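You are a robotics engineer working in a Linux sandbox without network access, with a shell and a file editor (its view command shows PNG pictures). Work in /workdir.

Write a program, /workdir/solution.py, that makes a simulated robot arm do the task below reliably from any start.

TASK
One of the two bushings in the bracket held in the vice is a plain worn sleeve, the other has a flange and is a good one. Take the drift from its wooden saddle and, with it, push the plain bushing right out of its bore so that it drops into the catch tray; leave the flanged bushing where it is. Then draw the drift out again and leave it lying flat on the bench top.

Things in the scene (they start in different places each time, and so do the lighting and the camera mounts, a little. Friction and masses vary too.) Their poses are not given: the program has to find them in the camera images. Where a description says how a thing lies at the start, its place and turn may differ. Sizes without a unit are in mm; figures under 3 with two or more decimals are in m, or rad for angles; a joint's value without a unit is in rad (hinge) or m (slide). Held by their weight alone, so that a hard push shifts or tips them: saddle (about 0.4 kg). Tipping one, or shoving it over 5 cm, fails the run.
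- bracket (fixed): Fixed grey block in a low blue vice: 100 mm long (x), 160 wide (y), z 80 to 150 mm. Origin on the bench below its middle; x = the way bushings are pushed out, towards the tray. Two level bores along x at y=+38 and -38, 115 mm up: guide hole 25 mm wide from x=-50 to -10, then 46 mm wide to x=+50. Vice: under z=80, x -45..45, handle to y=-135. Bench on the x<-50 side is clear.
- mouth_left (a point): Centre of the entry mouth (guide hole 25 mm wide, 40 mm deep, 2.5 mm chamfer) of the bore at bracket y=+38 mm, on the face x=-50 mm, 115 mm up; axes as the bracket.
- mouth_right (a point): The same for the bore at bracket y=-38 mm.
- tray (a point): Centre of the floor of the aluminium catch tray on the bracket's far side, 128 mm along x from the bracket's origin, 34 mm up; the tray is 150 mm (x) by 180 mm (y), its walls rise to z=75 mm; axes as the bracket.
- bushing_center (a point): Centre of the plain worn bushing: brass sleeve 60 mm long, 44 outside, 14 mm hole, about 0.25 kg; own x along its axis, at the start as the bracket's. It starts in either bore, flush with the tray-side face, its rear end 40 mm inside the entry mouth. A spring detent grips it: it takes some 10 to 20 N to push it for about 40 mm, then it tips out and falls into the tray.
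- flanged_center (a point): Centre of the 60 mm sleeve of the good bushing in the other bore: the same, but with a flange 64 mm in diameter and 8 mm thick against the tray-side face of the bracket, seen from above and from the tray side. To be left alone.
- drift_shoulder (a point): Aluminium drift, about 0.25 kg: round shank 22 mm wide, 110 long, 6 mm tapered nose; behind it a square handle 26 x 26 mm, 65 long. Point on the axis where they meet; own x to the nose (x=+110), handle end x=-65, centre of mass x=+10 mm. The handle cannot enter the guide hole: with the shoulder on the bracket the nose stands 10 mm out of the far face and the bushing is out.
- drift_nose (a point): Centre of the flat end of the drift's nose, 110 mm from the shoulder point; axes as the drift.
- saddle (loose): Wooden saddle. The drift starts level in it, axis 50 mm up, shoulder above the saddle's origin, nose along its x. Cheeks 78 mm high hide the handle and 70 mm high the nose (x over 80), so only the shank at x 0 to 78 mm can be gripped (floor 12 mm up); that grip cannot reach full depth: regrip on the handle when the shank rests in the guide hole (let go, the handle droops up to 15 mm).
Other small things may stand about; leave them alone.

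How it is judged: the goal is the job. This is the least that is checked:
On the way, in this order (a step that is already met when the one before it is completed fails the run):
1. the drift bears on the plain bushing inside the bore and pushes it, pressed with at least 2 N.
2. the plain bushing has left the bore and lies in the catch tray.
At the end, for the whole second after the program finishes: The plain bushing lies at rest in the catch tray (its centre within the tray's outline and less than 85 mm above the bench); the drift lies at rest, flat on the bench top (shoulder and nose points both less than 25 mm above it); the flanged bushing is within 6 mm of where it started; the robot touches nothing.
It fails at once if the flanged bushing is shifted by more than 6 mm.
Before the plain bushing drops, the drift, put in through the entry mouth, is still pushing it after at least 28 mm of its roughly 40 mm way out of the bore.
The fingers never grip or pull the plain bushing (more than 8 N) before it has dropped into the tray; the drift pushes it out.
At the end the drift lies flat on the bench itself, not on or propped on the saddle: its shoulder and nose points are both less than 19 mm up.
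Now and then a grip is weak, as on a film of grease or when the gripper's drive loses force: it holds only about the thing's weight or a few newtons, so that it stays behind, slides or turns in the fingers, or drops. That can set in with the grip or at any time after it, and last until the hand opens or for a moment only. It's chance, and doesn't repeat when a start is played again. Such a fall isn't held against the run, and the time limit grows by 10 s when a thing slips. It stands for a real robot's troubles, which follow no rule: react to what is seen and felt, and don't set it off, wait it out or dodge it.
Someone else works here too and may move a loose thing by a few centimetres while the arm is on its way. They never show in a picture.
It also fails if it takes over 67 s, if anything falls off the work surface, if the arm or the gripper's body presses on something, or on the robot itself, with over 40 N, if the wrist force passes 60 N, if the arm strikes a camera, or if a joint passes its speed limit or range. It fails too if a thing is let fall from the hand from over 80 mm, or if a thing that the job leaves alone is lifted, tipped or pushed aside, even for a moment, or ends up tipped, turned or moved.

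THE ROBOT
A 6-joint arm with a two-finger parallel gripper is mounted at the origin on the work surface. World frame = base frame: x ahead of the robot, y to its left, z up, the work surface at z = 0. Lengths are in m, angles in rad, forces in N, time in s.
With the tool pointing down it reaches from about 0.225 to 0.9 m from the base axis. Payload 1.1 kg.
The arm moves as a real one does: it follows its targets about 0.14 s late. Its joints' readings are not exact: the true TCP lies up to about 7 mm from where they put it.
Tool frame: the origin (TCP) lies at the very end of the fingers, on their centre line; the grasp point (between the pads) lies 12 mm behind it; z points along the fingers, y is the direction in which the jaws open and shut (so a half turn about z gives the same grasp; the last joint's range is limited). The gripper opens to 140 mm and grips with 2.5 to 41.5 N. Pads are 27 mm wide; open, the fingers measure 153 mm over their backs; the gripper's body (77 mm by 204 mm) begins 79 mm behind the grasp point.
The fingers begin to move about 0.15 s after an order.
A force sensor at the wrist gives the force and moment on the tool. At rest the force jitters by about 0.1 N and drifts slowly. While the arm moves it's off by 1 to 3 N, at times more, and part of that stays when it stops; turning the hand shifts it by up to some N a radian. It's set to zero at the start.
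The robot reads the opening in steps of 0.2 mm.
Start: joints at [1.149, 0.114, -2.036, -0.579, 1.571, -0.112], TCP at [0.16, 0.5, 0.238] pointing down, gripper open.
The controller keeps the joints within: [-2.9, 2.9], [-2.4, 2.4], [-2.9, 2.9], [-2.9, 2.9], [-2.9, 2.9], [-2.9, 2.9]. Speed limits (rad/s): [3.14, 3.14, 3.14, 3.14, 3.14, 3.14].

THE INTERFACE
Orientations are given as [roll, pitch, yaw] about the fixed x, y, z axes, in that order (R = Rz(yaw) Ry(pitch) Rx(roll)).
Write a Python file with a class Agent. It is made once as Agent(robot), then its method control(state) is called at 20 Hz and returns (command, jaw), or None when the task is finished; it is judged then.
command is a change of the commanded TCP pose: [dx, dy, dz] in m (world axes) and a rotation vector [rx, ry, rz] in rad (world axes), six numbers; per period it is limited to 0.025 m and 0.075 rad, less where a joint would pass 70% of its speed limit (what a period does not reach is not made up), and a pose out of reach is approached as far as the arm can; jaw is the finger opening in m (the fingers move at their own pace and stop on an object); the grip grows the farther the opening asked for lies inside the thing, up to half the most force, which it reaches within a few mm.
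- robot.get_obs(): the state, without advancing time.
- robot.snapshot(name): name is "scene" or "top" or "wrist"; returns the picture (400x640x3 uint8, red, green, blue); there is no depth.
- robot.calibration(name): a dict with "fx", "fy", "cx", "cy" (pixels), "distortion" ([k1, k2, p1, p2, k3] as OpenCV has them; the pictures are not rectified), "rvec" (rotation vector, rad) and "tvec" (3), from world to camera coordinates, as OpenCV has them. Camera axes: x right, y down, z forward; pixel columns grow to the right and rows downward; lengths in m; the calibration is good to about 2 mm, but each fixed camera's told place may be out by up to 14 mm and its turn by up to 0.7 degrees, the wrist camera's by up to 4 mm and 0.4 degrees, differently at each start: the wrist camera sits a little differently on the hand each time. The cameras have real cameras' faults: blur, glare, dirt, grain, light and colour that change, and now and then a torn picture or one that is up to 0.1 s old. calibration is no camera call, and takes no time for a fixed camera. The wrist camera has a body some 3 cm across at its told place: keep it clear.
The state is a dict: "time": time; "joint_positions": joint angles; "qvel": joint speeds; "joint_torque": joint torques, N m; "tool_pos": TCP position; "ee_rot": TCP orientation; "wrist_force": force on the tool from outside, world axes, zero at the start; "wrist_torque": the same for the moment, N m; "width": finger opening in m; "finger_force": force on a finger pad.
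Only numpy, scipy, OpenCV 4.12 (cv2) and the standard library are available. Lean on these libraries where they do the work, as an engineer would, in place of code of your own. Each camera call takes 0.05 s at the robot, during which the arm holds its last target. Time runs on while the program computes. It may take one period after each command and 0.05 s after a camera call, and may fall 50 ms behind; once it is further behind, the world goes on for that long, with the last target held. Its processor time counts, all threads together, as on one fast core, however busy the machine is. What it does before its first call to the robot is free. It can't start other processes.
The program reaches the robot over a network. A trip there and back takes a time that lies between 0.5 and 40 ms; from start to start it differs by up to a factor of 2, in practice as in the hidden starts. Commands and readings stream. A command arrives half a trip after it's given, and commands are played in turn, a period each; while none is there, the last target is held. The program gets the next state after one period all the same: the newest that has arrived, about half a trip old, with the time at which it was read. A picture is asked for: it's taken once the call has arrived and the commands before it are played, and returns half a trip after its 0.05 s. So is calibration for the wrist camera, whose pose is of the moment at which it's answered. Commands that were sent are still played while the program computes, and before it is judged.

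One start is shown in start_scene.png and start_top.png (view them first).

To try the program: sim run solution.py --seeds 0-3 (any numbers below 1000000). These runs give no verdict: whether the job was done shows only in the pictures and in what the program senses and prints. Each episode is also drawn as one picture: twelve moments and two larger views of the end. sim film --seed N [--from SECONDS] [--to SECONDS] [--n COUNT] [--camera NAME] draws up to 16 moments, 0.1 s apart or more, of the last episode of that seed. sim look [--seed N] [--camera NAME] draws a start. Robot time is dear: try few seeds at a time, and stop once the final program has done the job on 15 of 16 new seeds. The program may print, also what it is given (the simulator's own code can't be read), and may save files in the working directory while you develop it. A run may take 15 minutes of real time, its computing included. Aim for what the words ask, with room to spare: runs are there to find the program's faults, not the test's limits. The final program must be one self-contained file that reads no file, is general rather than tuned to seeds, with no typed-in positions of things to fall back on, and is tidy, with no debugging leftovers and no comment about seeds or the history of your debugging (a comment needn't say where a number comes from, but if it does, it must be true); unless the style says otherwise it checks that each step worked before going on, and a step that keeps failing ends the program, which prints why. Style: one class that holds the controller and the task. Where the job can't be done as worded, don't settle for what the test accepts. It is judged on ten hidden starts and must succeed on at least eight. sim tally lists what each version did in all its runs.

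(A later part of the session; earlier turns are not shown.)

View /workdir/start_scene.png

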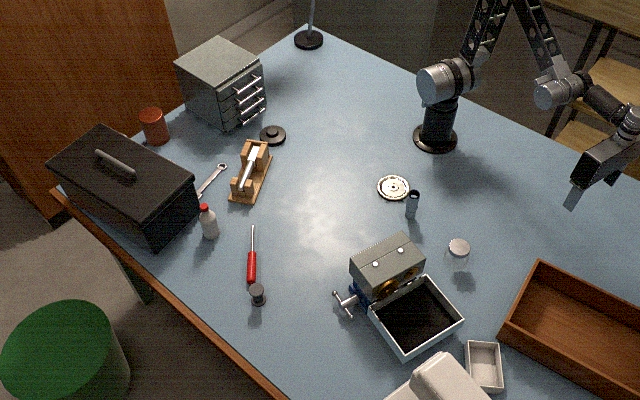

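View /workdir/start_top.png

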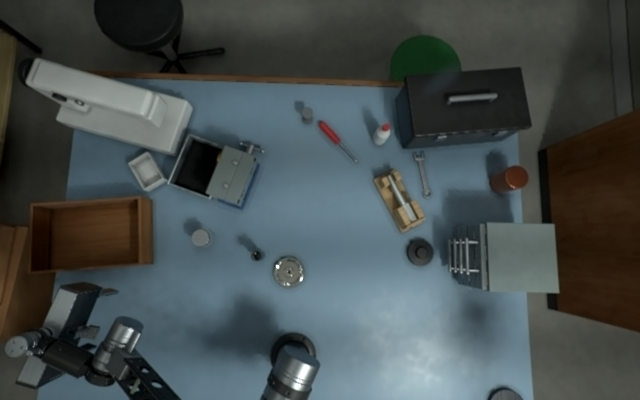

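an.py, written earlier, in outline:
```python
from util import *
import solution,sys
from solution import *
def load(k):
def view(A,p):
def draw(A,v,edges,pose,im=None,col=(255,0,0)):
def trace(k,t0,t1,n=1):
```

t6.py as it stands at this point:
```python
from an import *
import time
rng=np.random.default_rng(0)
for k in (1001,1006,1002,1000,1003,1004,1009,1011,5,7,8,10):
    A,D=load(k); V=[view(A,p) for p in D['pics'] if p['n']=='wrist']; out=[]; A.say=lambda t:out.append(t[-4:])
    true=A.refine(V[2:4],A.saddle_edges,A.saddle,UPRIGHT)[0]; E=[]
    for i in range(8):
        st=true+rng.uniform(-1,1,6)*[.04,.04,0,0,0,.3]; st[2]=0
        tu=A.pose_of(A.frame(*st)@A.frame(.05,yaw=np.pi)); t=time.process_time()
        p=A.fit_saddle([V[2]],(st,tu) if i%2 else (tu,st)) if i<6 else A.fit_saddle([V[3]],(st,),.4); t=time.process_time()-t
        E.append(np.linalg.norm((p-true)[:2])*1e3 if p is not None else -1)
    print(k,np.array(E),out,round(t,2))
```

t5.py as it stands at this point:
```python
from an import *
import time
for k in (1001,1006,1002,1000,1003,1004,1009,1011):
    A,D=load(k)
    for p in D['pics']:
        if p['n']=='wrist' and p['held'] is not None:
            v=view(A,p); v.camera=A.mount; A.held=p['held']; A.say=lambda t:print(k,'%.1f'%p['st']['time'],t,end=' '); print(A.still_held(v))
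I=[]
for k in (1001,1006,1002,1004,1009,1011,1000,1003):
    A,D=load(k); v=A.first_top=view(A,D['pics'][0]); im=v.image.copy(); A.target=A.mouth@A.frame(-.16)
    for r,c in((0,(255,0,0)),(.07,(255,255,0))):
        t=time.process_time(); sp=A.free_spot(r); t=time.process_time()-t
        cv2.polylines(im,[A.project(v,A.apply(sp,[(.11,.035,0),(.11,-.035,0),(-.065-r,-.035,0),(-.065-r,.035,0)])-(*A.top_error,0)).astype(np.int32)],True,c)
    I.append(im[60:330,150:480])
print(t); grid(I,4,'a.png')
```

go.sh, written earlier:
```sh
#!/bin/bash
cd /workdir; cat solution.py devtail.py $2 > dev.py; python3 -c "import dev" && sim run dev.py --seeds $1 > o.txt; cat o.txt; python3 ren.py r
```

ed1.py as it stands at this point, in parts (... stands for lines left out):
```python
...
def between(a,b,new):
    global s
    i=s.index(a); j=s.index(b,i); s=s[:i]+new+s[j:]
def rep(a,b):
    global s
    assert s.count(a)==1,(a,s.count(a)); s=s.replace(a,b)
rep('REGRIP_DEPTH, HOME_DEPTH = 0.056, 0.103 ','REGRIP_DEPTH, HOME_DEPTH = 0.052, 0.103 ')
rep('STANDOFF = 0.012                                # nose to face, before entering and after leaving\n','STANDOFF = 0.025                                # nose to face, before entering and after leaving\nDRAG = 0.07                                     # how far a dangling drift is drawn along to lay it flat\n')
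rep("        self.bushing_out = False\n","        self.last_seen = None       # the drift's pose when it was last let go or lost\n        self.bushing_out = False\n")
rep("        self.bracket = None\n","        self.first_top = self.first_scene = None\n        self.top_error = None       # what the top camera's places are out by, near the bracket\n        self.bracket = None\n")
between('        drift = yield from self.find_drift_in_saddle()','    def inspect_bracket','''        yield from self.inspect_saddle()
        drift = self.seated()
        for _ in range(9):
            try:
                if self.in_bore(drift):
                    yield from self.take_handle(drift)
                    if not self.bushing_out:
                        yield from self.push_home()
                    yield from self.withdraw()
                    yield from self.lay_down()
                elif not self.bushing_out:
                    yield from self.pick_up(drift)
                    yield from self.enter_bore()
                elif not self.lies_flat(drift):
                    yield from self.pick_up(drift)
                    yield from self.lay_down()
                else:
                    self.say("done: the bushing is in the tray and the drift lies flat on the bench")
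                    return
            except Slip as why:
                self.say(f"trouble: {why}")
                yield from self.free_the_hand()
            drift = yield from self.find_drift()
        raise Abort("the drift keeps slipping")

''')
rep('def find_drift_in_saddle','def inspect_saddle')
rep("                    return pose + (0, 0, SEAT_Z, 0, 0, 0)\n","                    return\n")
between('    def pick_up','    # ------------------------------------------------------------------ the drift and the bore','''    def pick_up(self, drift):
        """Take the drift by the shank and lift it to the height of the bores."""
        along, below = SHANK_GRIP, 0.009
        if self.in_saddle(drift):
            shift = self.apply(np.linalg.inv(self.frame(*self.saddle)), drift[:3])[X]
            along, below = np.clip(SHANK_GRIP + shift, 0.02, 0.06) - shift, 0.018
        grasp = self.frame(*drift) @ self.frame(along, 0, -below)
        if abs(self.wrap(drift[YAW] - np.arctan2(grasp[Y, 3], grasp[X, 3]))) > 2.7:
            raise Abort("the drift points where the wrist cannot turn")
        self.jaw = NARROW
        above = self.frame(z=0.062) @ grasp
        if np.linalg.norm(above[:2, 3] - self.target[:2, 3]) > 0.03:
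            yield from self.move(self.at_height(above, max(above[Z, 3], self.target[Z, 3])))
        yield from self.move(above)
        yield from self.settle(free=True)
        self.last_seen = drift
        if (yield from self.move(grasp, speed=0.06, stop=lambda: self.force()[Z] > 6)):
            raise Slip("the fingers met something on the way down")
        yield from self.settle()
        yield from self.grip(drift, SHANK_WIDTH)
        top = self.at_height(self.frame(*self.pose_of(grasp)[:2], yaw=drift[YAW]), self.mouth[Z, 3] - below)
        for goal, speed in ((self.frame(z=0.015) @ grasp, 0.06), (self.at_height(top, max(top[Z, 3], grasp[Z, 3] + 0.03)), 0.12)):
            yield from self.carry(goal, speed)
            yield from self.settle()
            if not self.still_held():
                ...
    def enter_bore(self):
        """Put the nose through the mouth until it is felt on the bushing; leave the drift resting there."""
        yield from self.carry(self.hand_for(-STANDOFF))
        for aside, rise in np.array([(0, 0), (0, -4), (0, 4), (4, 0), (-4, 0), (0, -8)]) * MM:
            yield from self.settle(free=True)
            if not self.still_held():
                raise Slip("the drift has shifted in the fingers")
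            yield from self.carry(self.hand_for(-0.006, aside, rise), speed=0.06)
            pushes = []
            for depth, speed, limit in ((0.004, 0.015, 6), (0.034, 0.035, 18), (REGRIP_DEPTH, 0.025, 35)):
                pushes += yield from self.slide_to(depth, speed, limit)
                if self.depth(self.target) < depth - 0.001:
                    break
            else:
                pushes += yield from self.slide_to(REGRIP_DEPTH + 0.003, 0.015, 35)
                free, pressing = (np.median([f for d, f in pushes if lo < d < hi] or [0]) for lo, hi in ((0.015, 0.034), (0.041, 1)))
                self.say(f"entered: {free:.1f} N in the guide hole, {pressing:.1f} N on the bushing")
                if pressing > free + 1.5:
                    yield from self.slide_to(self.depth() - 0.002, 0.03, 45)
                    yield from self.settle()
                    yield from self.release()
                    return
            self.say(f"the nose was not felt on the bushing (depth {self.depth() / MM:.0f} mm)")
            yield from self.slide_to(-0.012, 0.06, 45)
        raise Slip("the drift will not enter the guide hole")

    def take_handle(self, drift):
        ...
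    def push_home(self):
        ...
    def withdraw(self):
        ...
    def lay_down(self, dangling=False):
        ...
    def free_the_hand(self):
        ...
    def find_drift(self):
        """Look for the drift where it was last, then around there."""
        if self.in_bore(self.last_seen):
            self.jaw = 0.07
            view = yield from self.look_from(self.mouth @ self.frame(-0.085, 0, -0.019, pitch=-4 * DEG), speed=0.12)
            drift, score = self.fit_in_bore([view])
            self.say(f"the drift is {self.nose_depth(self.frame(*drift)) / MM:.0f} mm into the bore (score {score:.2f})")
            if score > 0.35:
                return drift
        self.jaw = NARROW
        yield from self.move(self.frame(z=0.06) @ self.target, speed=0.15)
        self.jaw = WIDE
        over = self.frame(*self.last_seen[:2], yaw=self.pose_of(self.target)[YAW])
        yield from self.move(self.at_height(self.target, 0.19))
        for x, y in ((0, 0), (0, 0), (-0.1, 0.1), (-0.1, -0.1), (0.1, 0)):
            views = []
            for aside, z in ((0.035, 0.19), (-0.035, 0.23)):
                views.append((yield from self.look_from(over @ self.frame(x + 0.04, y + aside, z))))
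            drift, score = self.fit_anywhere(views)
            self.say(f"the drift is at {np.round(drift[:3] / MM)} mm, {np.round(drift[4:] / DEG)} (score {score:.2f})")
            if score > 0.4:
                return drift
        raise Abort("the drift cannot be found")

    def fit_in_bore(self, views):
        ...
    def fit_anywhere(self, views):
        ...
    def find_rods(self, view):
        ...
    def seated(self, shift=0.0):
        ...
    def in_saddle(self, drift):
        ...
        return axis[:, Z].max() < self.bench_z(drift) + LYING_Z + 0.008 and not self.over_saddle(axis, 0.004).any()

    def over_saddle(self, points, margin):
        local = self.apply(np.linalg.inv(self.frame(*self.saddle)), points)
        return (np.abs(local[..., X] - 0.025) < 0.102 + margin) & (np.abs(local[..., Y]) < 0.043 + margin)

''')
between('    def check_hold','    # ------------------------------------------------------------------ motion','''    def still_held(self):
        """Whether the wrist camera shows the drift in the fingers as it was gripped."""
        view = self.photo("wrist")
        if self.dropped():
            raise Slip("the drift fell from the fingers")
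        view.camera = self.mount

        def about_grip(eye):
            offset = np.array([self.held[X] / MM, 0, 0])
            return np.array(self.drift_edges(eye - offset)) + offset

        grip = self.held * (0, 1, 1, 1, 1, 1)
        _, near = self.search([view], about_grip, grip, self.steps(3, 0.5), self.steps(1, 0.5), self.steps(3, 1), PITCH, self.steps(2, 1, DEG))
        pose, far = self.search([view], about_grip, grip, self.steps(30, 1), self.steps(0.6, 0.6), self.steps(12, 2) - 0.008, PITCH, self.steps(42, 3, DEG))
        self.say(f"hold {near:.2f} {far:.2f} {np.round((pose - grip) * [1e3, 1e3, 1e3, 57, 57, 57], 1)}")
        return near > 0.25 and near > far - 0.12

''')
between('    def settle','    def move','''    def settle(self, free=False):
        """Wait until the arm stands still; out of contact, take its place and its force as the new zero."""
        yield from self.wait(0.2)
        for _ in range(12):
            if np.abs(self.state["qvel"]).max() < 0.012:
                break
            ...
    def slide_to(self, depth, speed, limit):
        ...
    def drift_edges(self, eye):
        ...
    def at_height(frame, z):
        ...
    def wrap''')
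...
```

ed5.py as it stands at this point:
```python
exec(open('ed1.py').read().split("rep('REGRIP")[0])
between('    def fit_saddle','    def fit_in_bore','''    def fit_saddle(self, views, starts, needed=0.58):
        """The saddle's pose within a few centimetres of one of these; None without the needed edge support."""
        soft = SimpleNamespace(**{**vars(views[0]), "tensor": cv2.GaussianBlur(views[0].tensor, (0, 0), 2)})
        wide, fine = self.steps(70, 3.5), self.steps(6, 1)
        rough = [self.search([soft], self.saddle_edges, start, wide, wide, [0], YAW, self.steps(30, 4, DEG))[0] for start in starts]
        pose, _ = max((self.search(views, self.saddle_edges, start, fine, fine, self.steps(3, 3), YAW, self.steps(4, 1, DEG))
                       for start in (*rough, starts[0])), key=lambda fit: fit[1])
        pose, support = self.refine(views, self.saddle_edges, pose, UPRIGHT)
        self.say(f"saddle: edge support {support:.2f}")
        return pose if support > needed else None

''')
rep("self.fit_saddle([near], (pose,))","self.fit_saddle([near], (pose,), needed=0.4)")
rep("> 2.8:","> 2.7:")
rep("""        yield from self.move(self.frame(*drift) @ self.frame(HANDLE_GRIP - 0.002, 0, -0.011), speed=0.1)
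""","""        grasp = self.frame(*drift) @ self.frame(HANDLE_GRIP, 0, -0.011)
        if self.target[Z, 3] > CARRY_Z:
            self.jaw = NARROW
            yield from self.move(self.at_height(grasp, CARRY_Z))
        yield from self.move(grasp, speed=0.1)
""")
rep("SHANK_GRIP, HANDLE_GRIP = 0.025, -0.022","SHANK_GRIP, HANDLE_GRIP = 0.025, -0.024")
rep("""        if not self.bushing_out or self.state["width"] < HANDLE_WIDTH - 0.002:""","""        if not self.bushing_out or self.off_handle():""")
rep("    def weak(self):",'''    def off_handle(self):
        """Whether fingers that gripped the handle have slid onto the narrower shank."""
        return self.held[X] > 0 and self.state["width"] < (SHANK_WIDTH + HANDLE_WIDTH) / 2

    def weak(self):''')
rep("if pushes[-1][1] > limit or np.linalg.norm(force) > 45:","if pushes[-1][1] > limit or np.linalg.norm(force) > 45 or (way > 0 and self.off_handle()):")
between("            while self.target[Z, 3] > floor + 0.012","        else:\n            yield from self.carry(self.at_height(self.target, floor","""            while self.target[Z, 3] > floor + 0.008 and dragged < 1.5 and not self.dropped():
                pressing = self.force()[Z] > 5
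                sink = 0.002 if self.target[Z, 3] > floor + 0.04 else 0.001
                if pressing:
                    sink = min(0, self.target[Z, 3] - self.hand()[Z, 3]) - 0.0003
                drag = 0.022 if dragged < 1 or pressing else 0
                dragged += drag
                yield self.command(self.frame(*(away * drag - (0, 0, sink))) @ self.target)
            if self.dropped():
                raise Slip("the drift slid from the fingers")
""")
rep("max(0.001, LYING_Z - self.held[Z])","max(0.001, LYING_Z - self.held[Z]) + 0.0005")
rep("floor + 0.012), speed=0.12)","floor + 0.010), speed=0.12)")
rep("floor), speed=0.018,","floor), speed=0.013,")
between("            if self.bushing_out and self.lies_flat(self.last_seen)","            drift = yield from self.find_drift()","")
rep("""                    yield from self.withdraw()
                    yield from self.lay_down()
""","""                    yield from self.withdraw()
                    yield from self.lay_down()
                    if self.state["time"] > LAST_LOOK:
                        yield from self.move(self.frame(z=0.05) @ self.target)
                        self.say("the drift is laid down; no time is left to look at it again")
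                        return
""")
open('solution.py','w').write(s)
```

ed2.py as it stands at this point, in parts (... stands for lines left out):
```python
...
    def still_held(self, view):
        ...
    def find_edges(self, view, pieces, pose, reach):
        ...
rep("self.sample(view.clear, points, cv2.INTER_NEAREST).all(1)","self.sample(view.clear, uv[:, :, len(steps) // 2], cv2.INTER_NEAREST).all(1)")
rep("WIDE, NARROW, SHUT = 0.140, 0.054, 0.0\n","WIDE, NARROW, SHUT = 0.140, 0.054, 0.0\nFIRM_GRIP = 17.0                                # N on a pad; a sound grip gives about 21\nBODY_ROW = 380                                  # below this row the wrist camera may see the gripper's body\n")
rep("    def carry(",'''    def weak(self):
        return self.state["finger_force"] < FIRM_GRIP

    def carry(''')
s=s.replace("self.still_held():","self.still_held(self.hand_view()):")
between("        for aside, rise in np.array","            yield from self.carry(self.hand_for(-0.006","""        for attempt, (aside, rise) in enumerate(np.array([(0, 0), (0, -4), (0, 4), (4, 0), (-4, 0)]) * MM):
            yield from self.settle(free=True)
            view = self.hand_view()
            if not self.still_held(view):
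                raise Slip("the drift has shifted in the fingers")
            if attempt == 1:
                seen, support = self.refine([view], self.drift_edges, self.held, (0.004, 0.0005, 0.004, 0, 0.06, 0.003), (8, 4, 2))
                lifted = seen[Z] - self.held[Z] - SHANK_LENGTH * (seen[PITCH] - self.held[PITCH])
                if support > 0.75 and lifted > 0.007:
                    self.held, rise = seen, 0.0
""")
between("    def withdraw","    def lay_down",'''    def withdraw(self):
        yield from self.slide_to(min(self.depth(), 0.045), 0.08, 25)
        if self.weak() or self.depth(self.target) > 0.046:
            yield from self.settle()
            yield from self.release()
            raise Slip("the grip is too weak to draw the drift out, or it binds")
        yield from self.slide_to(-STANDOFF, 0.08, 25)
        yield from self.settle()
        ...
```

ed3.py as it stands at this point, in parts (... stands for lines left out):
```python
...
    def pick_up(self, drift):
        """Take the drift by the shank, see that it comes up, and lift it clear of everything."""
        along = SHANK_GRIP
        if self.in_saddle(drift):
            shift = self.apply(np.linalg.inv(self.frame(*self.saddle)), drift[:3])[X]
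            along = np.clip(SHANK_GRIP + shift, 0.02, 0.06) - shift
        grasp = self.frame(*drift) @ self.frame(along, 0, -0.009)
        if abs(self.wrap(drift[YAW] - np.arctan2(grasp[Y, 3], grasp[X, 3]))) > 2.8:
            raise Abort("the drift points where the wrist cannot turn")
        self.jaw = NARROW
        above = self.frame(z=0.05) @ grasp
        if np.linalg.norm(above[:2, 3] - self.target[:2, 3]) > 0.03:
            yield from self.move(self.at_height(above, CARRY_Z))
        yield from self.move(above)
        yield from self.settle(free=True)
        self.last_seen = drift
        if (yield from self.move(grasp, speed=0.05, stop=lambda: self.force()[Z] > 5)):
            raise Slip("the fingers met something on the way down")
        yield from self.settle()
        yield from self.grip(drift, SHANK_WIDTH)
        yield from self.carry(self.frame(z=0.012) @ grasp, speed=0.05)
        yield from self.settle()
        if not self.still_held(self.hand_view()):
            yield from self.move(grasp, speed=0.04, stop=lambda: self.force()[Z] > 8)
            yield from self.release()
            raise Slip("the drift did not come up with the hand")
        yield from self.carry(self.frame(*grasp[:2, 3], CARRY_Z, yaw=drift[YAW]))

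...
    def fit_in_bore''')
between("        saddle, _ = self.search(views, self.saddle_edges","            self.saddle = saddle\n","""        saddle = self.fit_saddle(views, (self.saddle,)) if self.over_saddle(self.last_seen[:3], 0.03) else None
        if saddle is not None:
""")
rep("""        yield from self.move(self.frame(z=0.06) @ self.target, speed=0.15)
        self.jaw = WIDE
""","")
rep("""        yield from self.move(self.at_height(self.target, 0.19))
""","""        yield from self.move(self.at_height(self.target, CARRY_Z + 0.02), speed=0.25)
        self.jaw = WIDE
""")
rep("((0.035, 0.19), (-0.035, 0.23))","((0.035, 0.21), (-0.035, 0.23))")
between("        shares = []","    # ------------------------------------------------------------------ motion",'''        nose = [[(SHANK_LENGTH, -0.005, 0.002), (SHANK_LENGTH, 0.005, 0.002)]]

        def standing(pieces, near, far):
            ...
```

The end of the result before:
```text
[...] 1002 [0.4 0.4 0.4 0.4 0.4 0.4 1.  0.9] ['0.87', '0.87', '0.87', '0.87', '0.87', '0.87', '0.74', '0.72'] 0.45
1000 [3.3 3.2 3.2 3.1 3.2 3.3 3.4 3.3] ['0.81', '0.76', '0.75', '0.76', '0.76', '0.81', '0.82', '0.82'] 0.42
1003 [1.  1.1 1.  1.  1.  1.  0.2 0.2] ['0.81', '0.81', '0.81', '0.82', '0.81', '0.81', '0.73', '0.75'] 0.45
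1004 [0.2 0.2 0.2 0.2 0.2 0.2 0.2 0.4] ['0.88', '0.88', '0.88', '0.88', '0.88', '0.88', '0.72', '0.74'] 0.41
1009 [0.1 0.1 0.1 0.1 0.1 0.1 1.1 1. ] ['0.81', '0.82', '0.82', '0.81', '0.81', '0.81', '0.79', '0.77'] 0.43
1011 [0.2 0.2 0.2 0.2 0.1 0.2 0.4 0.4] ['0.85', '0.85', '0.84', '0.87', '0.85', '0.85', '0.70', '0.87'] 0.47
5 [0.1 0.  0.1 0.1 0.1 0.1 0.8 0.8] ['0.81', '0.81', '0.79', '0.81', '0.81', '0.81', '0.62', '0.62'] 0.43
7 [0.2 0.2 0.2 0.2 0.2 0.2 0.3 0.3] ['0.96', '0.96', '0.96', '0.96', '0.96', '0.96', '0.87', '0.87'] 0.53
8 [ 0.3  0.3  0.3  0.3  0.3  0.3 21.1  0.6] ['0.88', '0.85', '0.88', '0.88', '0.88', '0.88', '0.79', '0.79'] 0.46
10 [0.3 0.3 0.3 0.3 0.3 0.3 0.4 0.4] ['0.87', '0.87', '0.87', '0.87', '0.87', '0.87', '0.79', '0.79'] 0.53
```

```bash
cd /workdir; cat > t7.py <<'E'
from an import *
rng=np.random.default_rng(0); I=[]
for k in (1000,1006,8):
    A,D=load(k); V=[view(A,p) for p in D['pics'] if p['n']=='wrist']; A.say=lambda t:0
    true=A.refine(V[2:4],A.saddle_edges,A.saddle,UPRIGHT)[0]; print(k,true*U)
    for j in (2,3):
      for i in range(6):
        st=true+rng.uniform(-1,1,6)*[.04,.04,0,0,0,.3]*(i>0); st[2]=0
        p=A.fit_saddle([V[j]],(st,),.4); print(j,A.pose_of(np.linalg.inv(A.frame(*true))@A.frame(*p))*U,A.search([V[j]],A.saddle_edges,p,[0],[0],[0])[1],A.pose_of(np.linalg.inv(A.frame(*true))@A.frame(*st))*U)
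      I.append(draw(A,V[j],A.saddle_edges,true))
grid(I,2,'a.png')
E
python3 t7.py
```

View /workdir/a.png

```text
1000 [ 357.3 -225.1    3.     0.     0.    54.9]
2 [-3.1  0.2 -1.2  0.   0.  -0.2] 0.7959686989007995 [ 0.  0. -3.  0.  0. -0.]
2 [-3.1  0.2 -1.2  0.   0.  -0.2] 0.7959705914637839 [ 19.9   3.6  -3.    0.    0.  -17.1]
2 [-3.1  0.1 -1.2  0.   0.  -0.2] 0.8002149005268895 [-14.1 -44.9  -3.    0.    0.    1.4]
2 [-3.2  0.  -1.3  0.   0.  -0.1] 0.7946920468825702 [-14.3   9.5  -3.    0.    0.    5.1]
2 [-3.1  0.2 -1.2  0.   0.  -0.2] 0.7959678117619005 [ -2.3 -12.9  -3.    0.    0.    5.2]
2 [-3.2  0.  -1.2  0.   0.  -0.1] 0.7947752013687015 [  1.4 -17.4  -3.    0.    0.   -6.5]
3 [-3.1 -1.   0.5  0.   0.  -0.1] 0.7135667472050108 [ 0.  0. -3.  0.  0. -0.]
3 [27.  -0.8 -0.8  0.   0.  -0.3] 0.623173713684082 [ -6.3 -13.6  -3.    0.    0.    4.2]
3 [-3.2 -1.   0.5  0.   0.  -0.1] 0.7169320994410021 [  2.6  42.5  -3.    0.    0.  -15.2]
3 [-3.1 -1.   0.5  0.   0.  -0.1] 0.7135460952232624 [-30.4  -5.4  -3.    0.    0.  -15.4]
3 [-3.1 -1.   0.5  0.   0.  -0.1] 0.7135662210398707 [-24.1  -7.6  -3.    0.    0.    5.9]
3 [-3.2 -1.   0.5  0.   0.  -0.1] 0.7163558170713228 [15.1 40.  -3.   0.   0.  14.7]
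1006 [ 483.3 -231.     3.     0.     0.     7.2]
2 [0.4 0.3 0.4 0.  0.  0. ] 0.7413358466569767 [ 0.  0. -3.  0.  0. -0.]
2 [0.4 0.3 0.4 0.  0.  0. ] 0.7413363197977229 [35.2 -7.7 -3.   0.   0.   9.8]
2 [0.4 0.3 0.4 0.  0.  0. ] 0.742322699968205 [-4.4 19.5 -3.   0.   0.   7.9]
2 [0.4 0.3 0.4 0.  0.  0. ] 0.7413346638051115 [38.6 32.9 -3.   0.   0.  15.7]
2 [0.4 0.3 0.4 0.  0.  0. ] 0.7423251248145288 [-23.2  41.   -3.    0.    0.   -9.2]
2 [0.4 0.3 0.4 0.  0.  0. ] 0.7413348412328913 [28.2 30.6 -3.   0.   0.  14.8]
3 [-0.2 -0.2  0.4  0.   0.   0. ] 0.6386433305411503 [ 0.  0. -3.  0.  0. -0.]
3 [-27.5  -0.8  -3.9   0.    0.    0.4] 0.5212272572740216 [ 20.6  -1.6  -3.    0.    0.  -14.9]
3 [-27.5  -0.8  -3.9   0.    0.    0.4] 0.5212255460079586 [-13.1  -4.   -3.    0.    0.   -8.9]
3 [-0.2 -0.2  0.4  0.   0.   0. ] 0.6385144200818292 [ 28.1 -25.6  -3.    0.    0.    1.9]
3 [-27.3  -0.7  -3.6   0.    0.    0.4] 0.5215144647616092 [25.2  1.7 -3.   0.   0.   4.3]
3 [-27.3  -0.7  -3.6   0.    0.    0.4] 0.5210668973833601 [ 35.1 -14.9  -3.    0.    0.  -12.2]
8 [ 454.9 -349.8    3.     0.     0.     7.5]
2 [ 0.2 -0.2  0.   0.   0.   0.1] 0.8150234961694525 [ 0.  0. -3.  0.  0.  0.]
2 [ 0.2 -0.2  0.   0.   0.   0. ] 0.8193714230559593 [-40.3  -5.6  -3.    0.    0.    7. ]
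2 [ 0.2 -0.2  0.   0.   0.   0. ] 0.8193463465964147 [ 31.3 -34.2  -3.    0.    0.   -2.4]
2 [ 0.2 -0.2  0.   0.   0.   0.1] 0.8154272626536762 [ 4.1 37.9 -3.   0.   0.  12.5]
2 [ 0.2 -0.2  0.   0.   0.   0.1] 0.8189050837080608 [ 30.4  -3.1  -3.    0.    0.  -10.9]
2 [ 0.2 -0.1  0.1  0.   0.   0.1] 0.815986810728561 [33.4 20.8 -3.   0.   0.   8.5]
3 [-0.6  0.2  0.1  0.   0.   0. ] 0.7300122359703327 [ 0.  0. -3.  0.  0.  0.]
3 [-0.   0.4  0.9  0.   0.   0. ] 0.706310929923222 [-4.  33.6 -3.   0.   0.   0.9]
3 [-13.9  -0.5  -3.9   0.    0.    0. ] 0.6188259605600053 [ -2.4 -32.8  -3.    0.    0.    9.4]
3 [-1.1 -0.1 -1.3  0.   0.   0.1] 0.7215845831509294 [ 38.9   2.2  -3.    0.    0.  -10.5]
3 [-13.9  -0.5  -4.    0.    0.    0. ] 0.6176421862690389 [ 7.2  7.3 -3.   0.   0.   8.4]
3 [-1.2 -0.3 -1.7  0.   0.   0.1] 0.7139694608491043 [-26.8  -5.5  -3.    0.    0.   -3.6]
```

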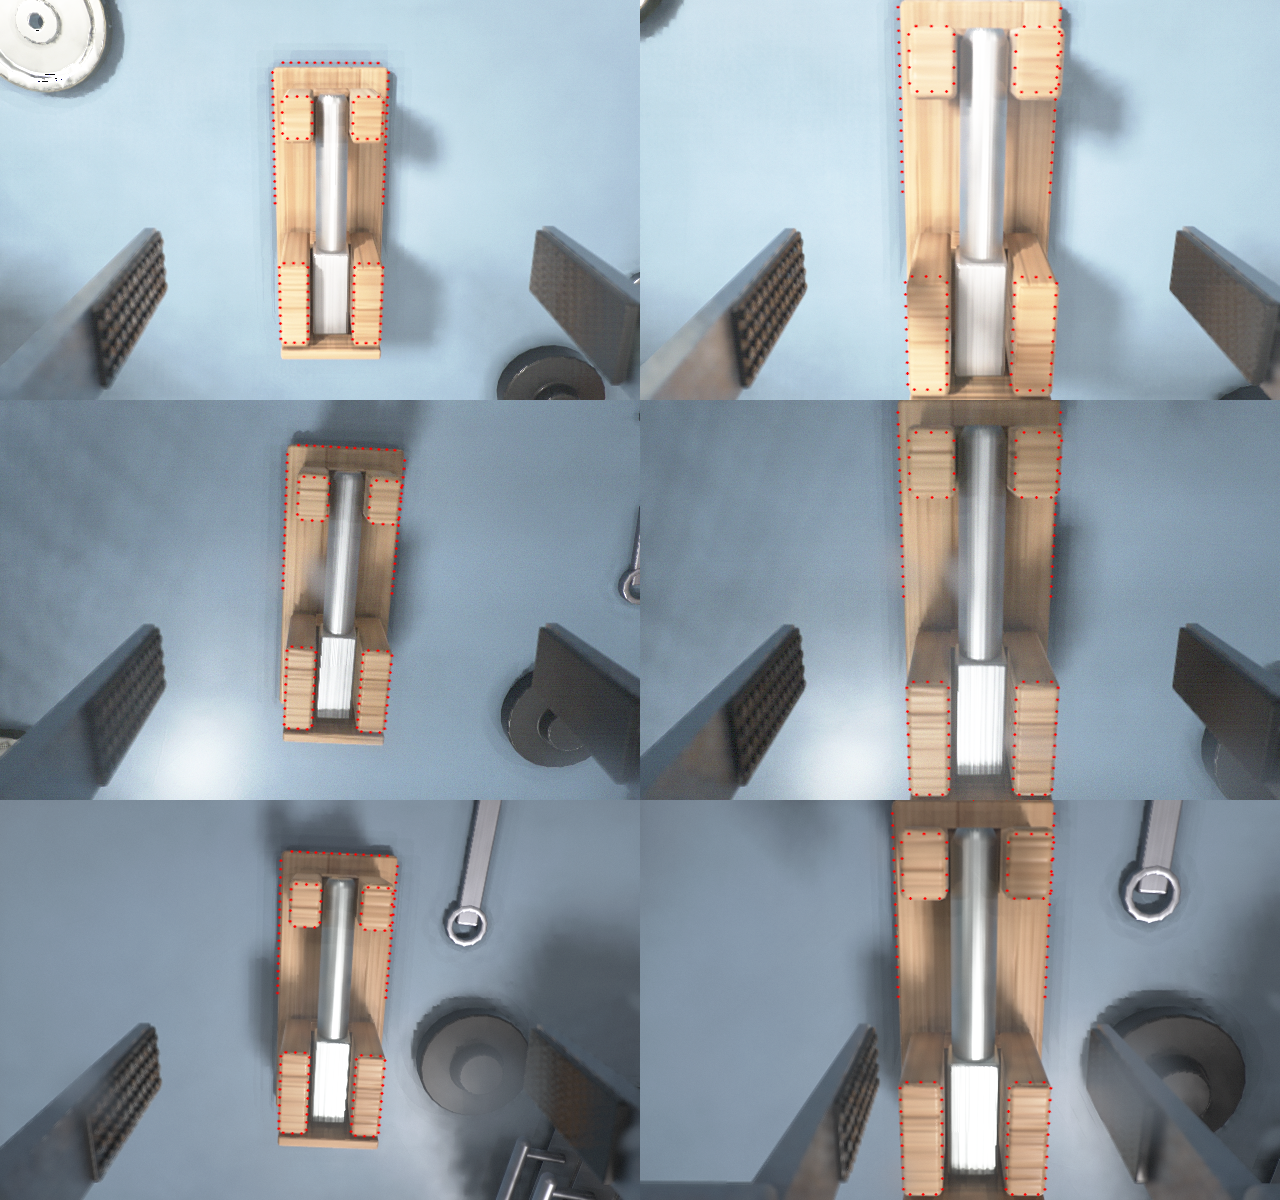

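```bash
cd /workdir; cat > ed6.py <<'E'
exec(open('ed1.py').read().split("rep('REGRIP")[0])
between("        pose, _ = max((self.search(views, self.saddle_edges, start, fine","        pose, support = self.refine(views, self.saddle_edges, pose, UPRIGHT)","""        pose, _ = max((self.search(views, self.saddle_edges, start, fine, fine, self.steps(3, 3), YAW, self.steps(4, 1, DEG))
                       for start in (*rough, starts[0])), key=lambda fit: fit[1])
        pose, _ = self.search(views, self.saddle_edges, pose, self.steps(45, 1), self.steps(1, 1), self.steps(6, 2))
""")
open('solution.py','w').write(s)
E
python3 ed6.py; python3 t6.py
mk(){ (echo "COND=lambda s: $2; DUR=$3; JAW=$4"; cat inj.py) > inj_$1.py; }
mk A "s.held[0]<0 and s.hand()[2,3]>0.15 and np.linalg.norm(s.hand()[:2,3]-s.saddle[:2])>0.028" 0.25 0.03
mk B "s.held[0]<0 and s.hand()[2,3]>0.15 and np.linalg.norm(s.hand()[:2,3]-s.saddle[:2])>0.1" 0.25 0.03
mk D "s.held[0]>0 and s.bushing_out and s.depth()<0.02" 0.25 0.03
./go.sh 12,13 inj_A.py; ./go.sh 14 inj_B.py; ./go.sh 15 inj_D.py
```

```text
1001 [0.1 0.1 0.1 0.1 0.1 0.1 0.6 0.4] ['0.91', '0.91', '0.91', '0.91', '0.91', '0.91', '0.84', '0.79'] 0.44
1006 [0.5 0.5 0.5 0.5 0.5 0.5 0.3 0.3] ['0.90', '0.90', '0.90', '0.90', '0.90', '0.90', '0.90', '0.89'] 0.41
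1002 [0.4 0.4 0.4 0.4 0.4 0.4 1.  0.9] ['0.87', '0.87', '0.87', '0.87', '0.87', '0.87', '0.74', '0.79'] 0.43
1000 [3.2 3.1 3.2 3.1 3.1 3.3 3.4 3.3] ['0.76', '0.76', '0.75', '0.76', '0.76', '0.81', '0.82', '0.81'] 0.48
1003 [1.  1.1 1.  1.1 1.  1.1 0.2 0.8] ['0.81', '0.81', '0.81', '0.81', '0.81', '0.81', '0.74', '0.76'] 0.43
1004 [0.2 0.2 0.2 0.2 0.2 0.2 0.2 0.4] ['0.88', '0.88', '0.88', '0.88', '0.88', '0.88', '0.72', '0.73'] 0.46
1009 [0.1 0.1 0.1 0.1 0.1 0.1 1.  1. ] ['0.81', '0.82', '0.82', '0.81', '0.81', '0.81', '0.81', '0.77'] 0.49
1011 [0.2 0.2 0.1 0.2 0.1 0.2 0.2 0.3] ['0.85', '0.85', '0.87', '0.85', '0.85', '0.87', '0.82', '0.87'] 0.43
5 [0.1 0.1 0.1 0.1 0.1 0.1 0.9 0.8] ['0.81', '0.79', '0.79', '0.79', '0.81', '0.81', '0.62', '0.62'] 0.45
7 [0.2 0.2 0.2 0.2 0.2 0.2 0.3 0.3] ['0.96', '0.96', '0.96', '0.96', '0.96', '0.96', '0.87', '0.87'] 0.48
8 [0.3 0.3 0.3 0.3 0.3 0.3 1.3 0.6] ['0.88', '0.85', '0.88', '0.90', '0.88', '0.90', '0.77', '0.79'] 0.43
10 [0.3 0.3 0.3 0.3 0.3 0.3 0.4 0.4] ['0.87', '0.87', '0.87', '0.87', '0.87', '0.87', '0.79', '0.79'] 0.51
seed 12: ran (45.28 s, 1.87 s of it while the program computed)
  peaks (forces smoothed over 0.04 s; joint_speed as a share of its limit): {'wrist_N': 21.33, 'joint_speed': 0.33}
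  printed:
      4.2 s  bracket: edge support 0.91, flange left 0.30, right 0.04
      5.9 s  saddle: edge support 0.78
      7.2 s  saddle: edge support 0.81
      9.7 s  gripped: 21.4 mm, 21 N
     10.4 s  hold [0.91 0.91 0.94] 20.7
     11.4 s  INJECT
     12.0 s  trouble: the drift fell from the fingers
     14.8 s  the drift is at [ 524. -226.   15.] mm, [ 1. 43.] (score 0.81)
     17.7 s  trouble: the fingers met something on the way down
     20.5 s  saddle: edge support 0.76
     20.5 s  the drift is at [ 523. -224.   15.] mm, [ 1. 46.] (score 0.72)
     24.3 s  gripped: 21.4 mm, 21 N
     25.1 s  hold [0.94 0.93 0.91] 20.7
     27.8 s  hold [0.96 0.91 0.94] 20.7
     30.4 s  entered: 0.8 N in the guide hole, 5.5 N on the bushing
     32.0 s  the drift is 50 mm into the bore (score 0.64)
     32.9 s  gripped: 26.7 mm, 20 N
     35.4 s  pushed from 52 to 104 mm with up to 5 N
     35.4 s  new brass in the tray: 2836 square mm
     37.8 s  hold [0.91 0.91] 20.4
     43.6 s  the drift is at [462. -78.  16.] mm, [ 1. 58.] (score 0.67)
     43.6 s  done: the bushing is in the tray and the drift lies flat on the bench
    d/v_1799215545584_26646.pkl [0.5461 0.1154 0.0039 0.     0.     0.9833] [ 0.532  -0.3119  0.0023  0.      0.      0.6526]
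seed 13: ran (39.96 s, 1.49 s of it while the program computed)
  peaks (forces smoothed over 0.04 s; joint_speed as a share of its limit): {'wrist_N': 6.12, 'joint_speed': 0.36}
  printed:
      4.4 s  bracket: edge support 0.86, flange left 0.33, right 0.03
      6.0 s  saddle: edge support 0.85
      7.4 s  saddle: edge support 0.77
      9.8 s  gripped: 21.4 mm, 21 N
     10.6 s  hold [0.96 0.9  0.97] 20.7
     11.5 s  INJECT
     12.1 s  trouble: the drift fell from the fingers
     14.8 s  the drift is at [ 502. -117.   15.] mm, [ 1. 68.] (score 0.83)
     18.7 s  gripped: 21.4 mm, 21 N
     19.4 s  hold [0.98 0.32 0.97] 20.7
     21.9 s  hold [0.46 0.94 0.64] 20.7
     24.6 s  entered: 0.2 N in the guide hole, 6.2 N on the bushing
     26.2 s  the drift is 47 mm into the bore (score 0.74)
     27.1 s  gripped: 25.9 mm, 21 N
     29.8 s  pushed from 46 to 103 mm with up to 7 N
     29.8 s  new brass in the tray: 3656 square mm
     32.0 s  hold [0.97 0.95] 20.7
     38.2 s  the drift is at [444. -76.  15.] mm, [ 1. 59.] (score 0.82)
     38.2 s  done: the bushing is in the tray and the drift lies flat on the bench
    d/v_1799215536279_26647.pkl [0.6226 0.1488 0.0026 0.     0.     1.0364] [ 0.5215 -0.2445  0.0021  0.      0.      0.7511]
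seed 12 drawn, picture: /workdir/pics/film_44_12.png
seed 13 drawn, picture: /workdir/pics/film_44_13.png
2 run
seed 14: ran (39.96 s, 1.28 s of it while the program computed)
  peaks (forces smoothed over 0.04 s; joint_speed as a share of its limit): {'wrist_N': 5.67, 'joint_speed': 0.28}
  printed:
      4.3 s  bracket: edge support 0.94, flange left 0.28, right 0.01
      6.4 s  saddle: edge support 0.91
      7.7 s  saddle: edge support 0.79
     10.3 s  gripped: 21.4 mm, 21 N
     11.0 s  hold [0.87 0.95 0.95] 20.8
     12.3 s  INJECT
     13.0 s  trouble: the drift fell from the fingers
     15.7 s  the drift is at [ 521. -227.   16.] mm, [ 1. 36.] (score 0.80)
     19.4 s  gripped: 21.4 mm, 21 N
     20.1 s  hold [0.87 0.87 0.96] 20.7
     22.6 s  hold [0.97 0.84 0.96] 20.7
     25.3 s  entered: 0.6 N in the guide hole, 5.0 N on the bushing
     26.9 s  the drift is 50 mm into the bore (score 0.78)
     27.8 s  gripped: 26.1 mm, 21 N
     30.3 s  pushed from 52 to 104 mm with up to 6 N
     30.3 s  new brass in the tray: 2776 square mm
     32.6 s  hold [0.95 0.84] 20.7
     38.2 s  the drift is at [521. -99.  17.] mm, [ 1. 60.] (score 0.70)
     38.2 s  done: the bushing is in the tray and the drift lies flat on the bench
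    d/v_1799215603544_1373.pkl [0.616  0.0883 0.0048 0.     0.     1.0521] [ 0.4625 -0.4164  0.0028  0.      0.      0.3384]
seed 14 drawn, picture: /workdir/pics/film_45_14.png
1 run
seed 15: ran (29.02 s, 0.92 s of it while the program computed)
  peaks (forces smoothed over 0.04 s; joint_speed as a share of its limit): {'wrist_N': 6.15, 'joint_speed': 0.28}
  printed:
      4.2 s  bracket: edge support 0.90, flange left 0.07, right 0.36
      6.0 s  saddle: edge support 0.90
      7.5 s  saddle: edge support 0.82
     10.0 s  gripped: 21.4 mm, 21 N
     10.7 s  hold [0.86 0.94 0.97] 20.7
     14.0 s  hold [0.97 0.95 0.98] 20.7
     16.7 s  entered: 0.8 N in the guide hole, 5.0 N on the bushing
     18.4 s  the drift is 52 mm into the bore (score 0.70)
     19.4 s  gripped: 26.1 mm, 20 N
     21.9 s  pushed from 53 to 104 mm with up to 6 N
     21.9 s  new brass in the tray: 2740 square mm
     23.3 s  INJECT
     24.2 s  trouble: the drift fell from the fingers
     27.3 s  the drift is at [458.  20.  16.] mm, [ 1. 55.] (score 0.68)
     27.3 s  done: the bushing is in the tray and the drift lies flat on the bench
    d/v_1799215646907_4676.pkl [0.5715 0.1403 0.0046 0.     0.     0.9105] [ 0.4272 -0.2954  0.0017  0.      0.      0.2886]
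seed 15 drawn, picture: /workdir/pics/film_46_15.png
1 run
```

```bash
cd /workdir; python3 -c "
from an import *
trace(12,16.8,18,2)
pics(12,'a.png',11,29,6);pics(13,'b.png',11,27,6)"
```

View /workdir/a.png

View /workdir/b.png

```text
16.82 d 0.0 [-222.4 -139.7  -61.7    1. ] [-222.4 -139.6  -63. ] F [0.1 0.  0.2] M [-0.5 -0.8  0. ] 54.1 0.0
16.93 d 0.0 [-222.4 -139.9  -61.6    0.9] [-222.4 -139.6  -66.6] F [ 0.1 -0.2  0.4] M [-0.7 -0.5 -0.4] 54.1 0.0
17.02 d 0.0 [-222.3 -140.3  -62.7    0.9] [-222.4 -139.5  -71.9] F [-0.2 -0.6  0.1] M [-1.8 -2.6  0.2] 54.1 0.0
17.12 d 0.0 [-222.4 -140.   -66.7    0.9] [-222.4 -139.3  -78.4] F [ 0.1  0.  -0.3] M [-1.9 -2.4  0.8] 54.1 0.0
17.23 d 0.0 [-222.4 -139.5  -72.5    1. ] [-222.4 -139.2  -85.6] F [ 0.7  0.  -0.2] M [-2.4 -1.7  1.5] 54.1 0.0
17.32 d 0.0 [-222.5 -139.2  -79.3    1. ] [-222.4 -139.1  -92.9] F [ 0.7 -0.2 -0.4] M [-2.8 -2.3  1.1] 54.1 0.0
17.43 d 0.0 [-222.5 -138.9  -86.6    1. ] [-222.4 -138.9  -99.8] F [ 0.   0.7 -0.1] M [-3.3 -2.2  0.7] 54.1 0.0
17.52 d 0.0 [-222.5 -138.7  -93.9    1. ] [-222.4 -138.8 -105.8] F [0.5 0.3 0.6] M [-1.4 -0.4  0.9] 54.1 0.0
17.62 d 0.0 [-222.6 -138.6 -100.7    1. ] [-222.3 -138.7 -110.3] F [ 0.1  0.1 -0.5] M [-1.9 -3.2  0.6] 54.1 0.0
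17.73 d 0.0 [-222.3 -141.6 -103.3    0.8] [-222.5 -139.2 -101.4] F [-1.2  5.1 19.8] M [ 44.5  22.9 -14.7] 54.1 10.4
17.82 d 0.0 [-222.3 -142.8 -103.2    0.8] [-222.5 -139.2  -89.5] F [-0.6 -3.   5.8] M [-70.1   4.2  -0.4] 54.1 3.2
17.93 d 0.0 [-222.7 -139.2 -101.7    1. ] [-222.5 -139.2  -68.8] F [-0.3  0.3 -0.1] M [-0.6 -1.9  2. ] 54.1 0.0
```

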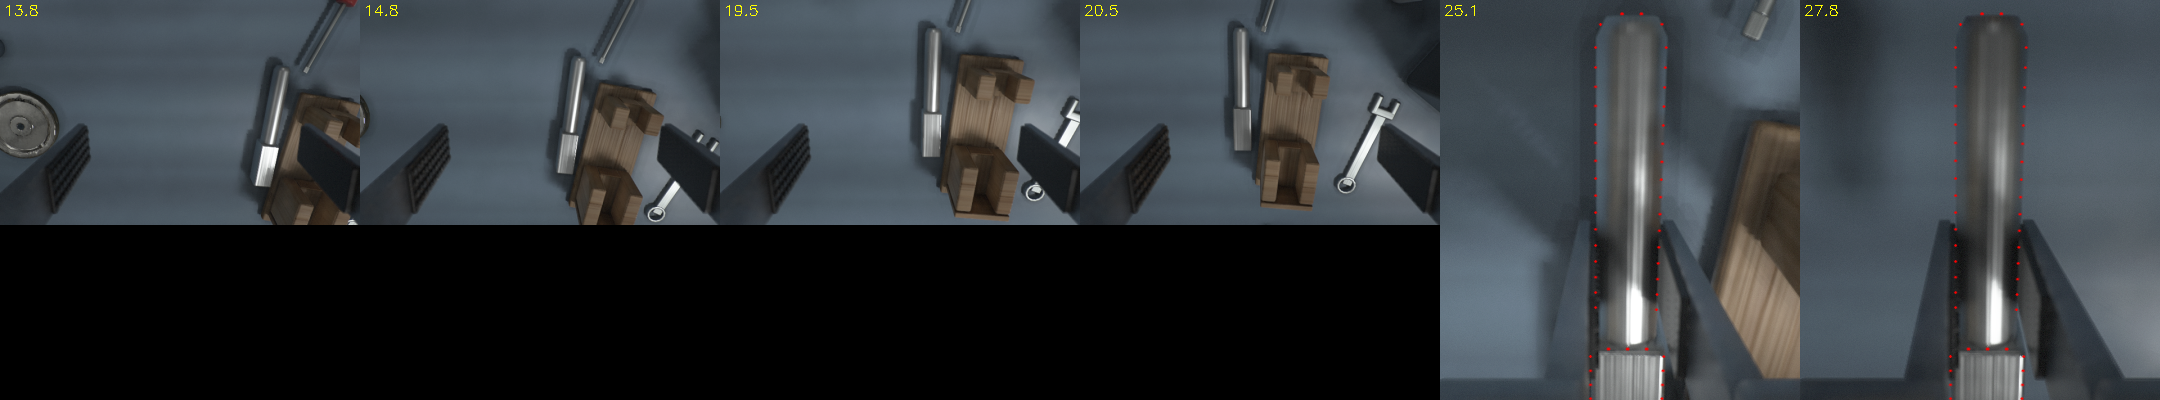

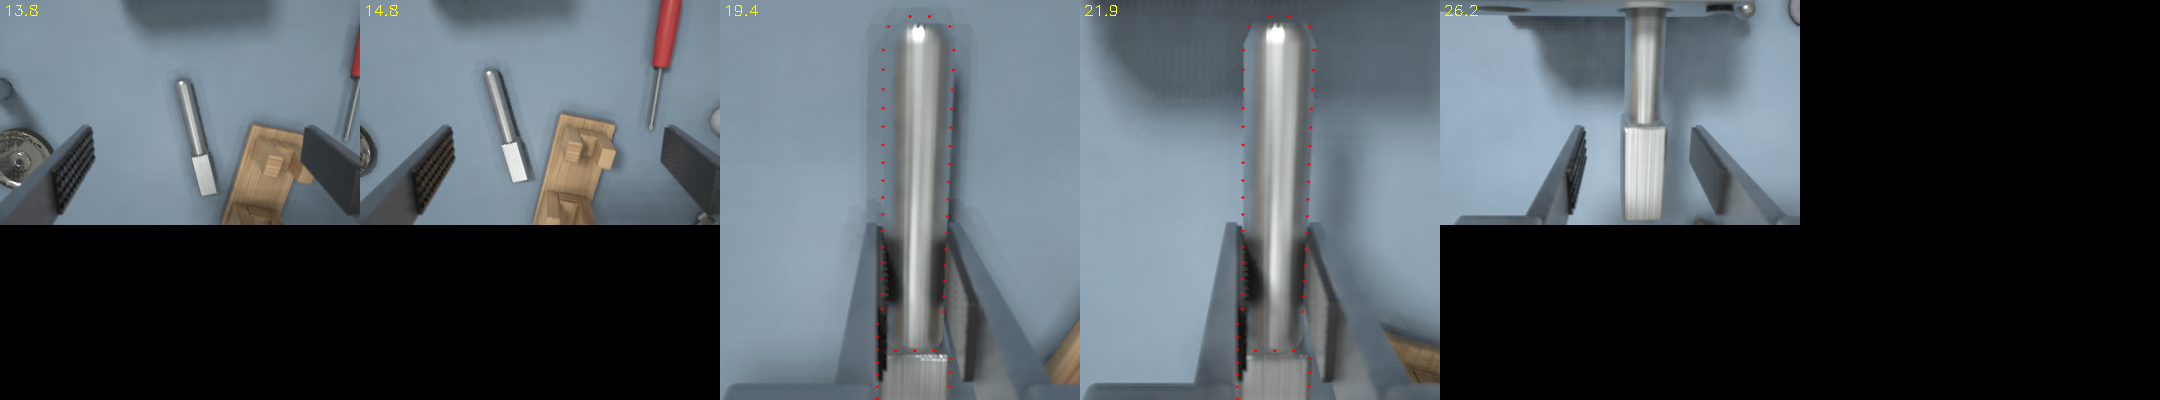

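```bash
cd /workdir; cat > ed7.py <<'E'
exec(open('ed1.py').read().split("rep('REGRIP")[0])
between("    def still_held","    # ------------------------------------------------------------------ motion",'''    def still_held(self):
        """Whether the grip is firm and the shoulder and the shank's outline show where they were gripped."""
        view = self.hand_view()

        def share(pieces, near, far):
            """Each piece's best edge within near pixels, as a share of the best within far."""
            uv, steps, slope, peak = self.profiles(view, np.array(pieces), self.held, far)
            slope = slope * (peak & (uv[..., 1].max(1) < BODY_ROW)) + view.noise / 2
            return np.median(slope[:, np.abs(steps) <= near].max(1) / slope.max(1))

        by_shank = self.held[X] < 0
        shoulder = share([[(-0.0018, -0.008, 0.0125), (-0.0018, 0.003, 0.0125)]], 8 if by_shank else 13, 32)
        starts = (0.058 if by_shank else 0.006) + 0.014 * np.arange(3)
        outline = share([[(x, -0.0112, 0), (x + 0.014, -0.0112, 0)] for x in starts], 3.5, 10)
        self.say(f"hold {shoulder:.2f} {outline:.2f} {self.state['finger_force']:.1f}")
        return not self.weak() and min(shoulder, outline) > 0.33

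''')
s=s.replace("self.still_held(self.hand_view())","self.still_held()")
rep("""            view = self.hand_view()
            if not self.still_held(view):""","""            if not self.still_held():""")
rep("seen, support = self.refine([view], self.drift_edges, self.held, (0.004, 0.0005, 0.004, 0, 0.06, 0.003), (8, 4, 2))","""seen, support = self.refine([self.hand_view()], self.drift_edges, self.held,
                                            (0.004, 0.0005, 0.004, 0, 0.06, 0.003), (8, 4, 2))""")
rep("""        along = SHANK_GRIP
""","""        along, self.jaw = SHANK_GRIP, SHANK_WIDTH + 0.014
""")
rep("""            along = np.clip(SHANK_GRIP + shift, 0.02, 0.06) - shift
""","""            along, self.jaw = np.clip(SHANK_GRIP + shift, 0.02, 0.06) - shift, NARROW
""")
rep("""        self.jaw = NARROW
        above =""","        above =")
rep("""        yield from self.grip(drift, SHANK_WIDTH)
""","""        yield from self.grip(drift, SHANK_WIDTH)
        self.held, _ = self.search([self.hand_view()], self.drift_edges, self.held, self.steps(4, 0.5), [0], [0])
""")
rep("""        yield from self.move(above)
        yield from self.settle(free=True)
""","""        yield from self.move(above)
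        yield from self.wait_for_fingers()
        yield from self.settle(free=True)
""")
between("        self.jaw = NARROW\n        for _ in range(30):","    def look_from",'''        self.jaw = self.state["width"] + 0.02 if self.state["width"] > SHANK_WIDTH / 2 else NARROW
        yield from self.wait_for_fingers()

    def wait_for_fingers(self):
        for _ in range(30):
            if abs(self.state["width"] - self.jaw) < 0.004:
                break
            yield self.command(self.target)

''')
rep("""        self.jaw = NARROW
        yield from self.move(self.at_height(self.target, CARRY_Z + 0.02)""","""        yield from self.move(self.at_height(self.target, CARRY_Z + 0.02)""")
rep("if (yield from self.move(grasp, speed=0.05, stop","if (yield from self.move(grasp, speed=0.045, stop")
open('solution.py','w').write(s)
E
python3 ed7.py; cat > t5.py <<'E'
from an import *
for k in (1001,1006,1002,1000,1009,1011,12,13,14,15,7):
    A,D=load(k); o=[]
    for p in D['pics']:
        if p['n']=='wrist' and p['held'] is not None:
            v=view(A,p); v.camera=A.mount; A.held=p['held']; A.hand_view=lambda:v; A.say=lambda t:o.append('%.1f:'%p['st']['time']+t[5:14]); A.still_held()
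    print(k,' | '.join(o))
E
python3 t5.py
mk(){ (echo "COND=lambda s: $2; DUR=$3; JAW=$4"; cat inj.py) > inj_$1.py; }
mk A "s.held[0]<0 and s.hand()[2,3]>0.15 and np.linalg.norm(s.hand()[:2,3]-s.saddle[:2])>0.02" 0.25 0.03
mk B "s.held[0]<0 and s.hand()[2,3]>0.11" 0.25 0.03
./go.sh 16,17 inj_A.py; ./go.sh 18 inj_B.py
```

```text
seed 16: ran (39.91 s, 1.64 s of it while the program computed)
  peaks (forces smoothed over 0.04 s; joint_speed as a share of its limit): {'wrist_N': 6.98, 'joint_speed': 0.38}
  printed:
      4.5 s  bracket: edge support 0.91, flange left 0.01, right 0.24
      6.0 s  saddle: edge support 0.93
      7.4 s  saddle: edge support 0.84
      9.9 s  gripped: 21.4 mm, 21 N
     10.7 s  hold [0.97 0.94 0.92] 20.7
     11.4 s  INJECT
     12.0 s  trouble: the drift fell from the fingers
     14.8 s  the drift is at [ 508. -255.   51.] mm, [ 0. 26.] (score 0.56)
     18.8 s  gripped: 21.6 mm, 21 N
     19.5 s  hold [0.97 0.92 0.87] 20.7
     22.1 s  hold [0.98 0.31 0.8 ] 20.7
     24.8 s  entered: 0.6 N in the guide hole, 5.8 N on the bushing
     26.4 s  the drift is 52 mm into the bore (score 0.77)
     27.4 s  gripped: 26.1 mm, 20 N
     29.8 s  pushed from 53 to 104 mm with up to 6 N
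     29.8 s  new brass in the tray: 1980 square mm
     32.1 s  hold [0.98 0.95] 20.6
     38.2 s  the drift is at [421. -95.  14.] mm, [ 1. 71.] (score 0.75)
     38.2 s  done: the bushing is in the tray and the drift lies flat on the bench
    d/v_1799215741106_7700.pkl [0.6049 0.0492 0.0016 0.     0.     1.2414] [ 0.4928 -0.2619  0.0014  0.      0.      0.4603]
seed 17: ran (47.49 s, 2.02 s of it while the program computed)
  peaks (forces smoothed over 0.04 s; joint_speed as a share of its limit): {'wrist_N': 12.3, 'joint_speed': 0.37}
  printed:
      4.5 s  bracket: edge support 0.88, flange left 0.03, right 0.31
      6.1 s  saddle: edge support 0.84
      7.4 s  saddle: edge support 0.72
      9.9 s  gripped: 21.4 mm, 21 N
     10.6 s  hold [0.96 0.93 0.94] 20.7
     11.3 s  INJECT
     12.0 s  trouble: the drift fell from the fingers
     14.7 s  the drift is at [ 491. -338.   38.] mm, [-27.  34.] (score 0.49)
     18.7 s  gripped: 24.0 mm, 20 N
     19.4 s  hold [0.17 0.04 0.93] 20.3
     20.1 s  trouble: the drift did not come up with the hand
     23.0 s  saddle: edge support 0.79
     23.0 s  the drift is at [ 493. -336.   52.] mm, [ 0. 30.] (score 0.79)
     26.6 s  gripped: 21.6 mm, 21 N
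     27.4 s  hold [0.94 0.95 0.94] 20.7
     29.9 s  hold [0.91 0.89 0.97] 20.7
     32.6 s  entered: 1.0 N in the guide hole, 5.6 N on the bushing
     34.2 s  the drift is 50 mm into the bore (score 0.76)
     35.1 s  gripped: 25.9 mm, 21 N
     37.6 s  pushed from 51 to 104 mm with up to 7 N
     37.6 s  new brass in the tray: 3164 square mm
     39.9 s  hold [0.95 0.93] 20.7
     45.8 s  the drift is at [ 445. -131.   16.] mm, [ 1. 62.] (score 0.76)
     45.8 s  done: the bushing is in the tray and the drift lies flat on the bench
    d/v_1799215751869_7701.pkl [ 0.6415 -0.0118  0.0051  0.      0.      1.0849] [ 0.4763 -0.3454  0.0022  0.      0.      0.5242]
seed 16 drawn, picture: /workdir/pics/film_48_16.png
seed 17 drawn, picture: /workdir/pics/film_48_17.png
2 run
seed 18: ran (39.67 s, 1.47 s of it while the program computed)
  peaks (forces smoothed over 0.04 s; joint_speed as a share of its limit): {'wrist_N': 6.45, 'joint_speed': 0.35}
  printed:
      4.2 s  bracket: edge support 0.90, flange left 0.02, right 0.14
      6.2 s  saddle: edge support 0.82
      7.5 s  saddle: edge support 0.78
     10.1 s  gripped: 21.4 mm, 21 N
     10.8 s  hold [0.96 0.94 0.92] 20.7
     11.3 s  INJECT
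     11.9 s  trouble: the drift fell from the fingers
     14.6 s  saddle: edge support 0.84
     14.6 s  the drift is at [ 428. -391.   52.] mm, [0. 3.] (score 0.64)
     18.1 s  gripped: 21.6 mm, 21 N
     18.8 s  hold [0.96 0.9  0.92] 20.7
     22.3 s  hold [0.96 0.92 0.96] 20.7
     25.0 s  entered: 0.5 N in the guide hole, 4.1 N on the bushing
     26.6 s  the drift is 51 mm into the bore (score 0.53)
     27.6 s  gripped: 26.1 mm, 20 N
     30.1 s  pushed from 53 to 104 mm with up to 5 N
     30.1 s  new brass in the tray: 2348 square mm
     32.4 s  hold [0.66 0.92] 20.7
     38.1 s  the drift is at [447. -70.  16.] mm, [ 1. 53.] (score 0.77)
     38.1 s  done: the bushing is in the tray and the drift lies flat on the bench
    d/v_1799215803876_15186.pkl [0.5722 0.0967 0.0043 0.     0.     0.9271] [ 0.4245 -0.3913  0.0024  0.      0.      0.0462]
seed 18 drawn, picture: /workdir/pics/film_49_18.png
1 run
Traceback (most recent call last):
  File "/workdir/ed7.py", line 53, in <module>
    rep("""        self.jaw = NARROW
    ~~~^^^^^^^^^^^^^^^^^^^^^^^^^^^^^
  File "<string>", line 7, in rep
AssertionError: ('        self.jaw = NARROW\n        yield from self.move(self.at_height(self.target, CARRY_Z + 0.02)', 0)
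Traceback (most recent call last):
  File "/workdir/t5.py", line 6, in <module>
    v=view(A,p); v.camera=A.mount; A.held=p['held']; A.hand_view=lambda:v; A.say=lambda t:o.append('%.1f:'%p['st']['time']+t[5:14]); A.still_held()
                                                                                                                                     ~~~~~~~~~~~~^^
TypeError: Agent.still_held() missing 1 required positional argument: 'view'
```

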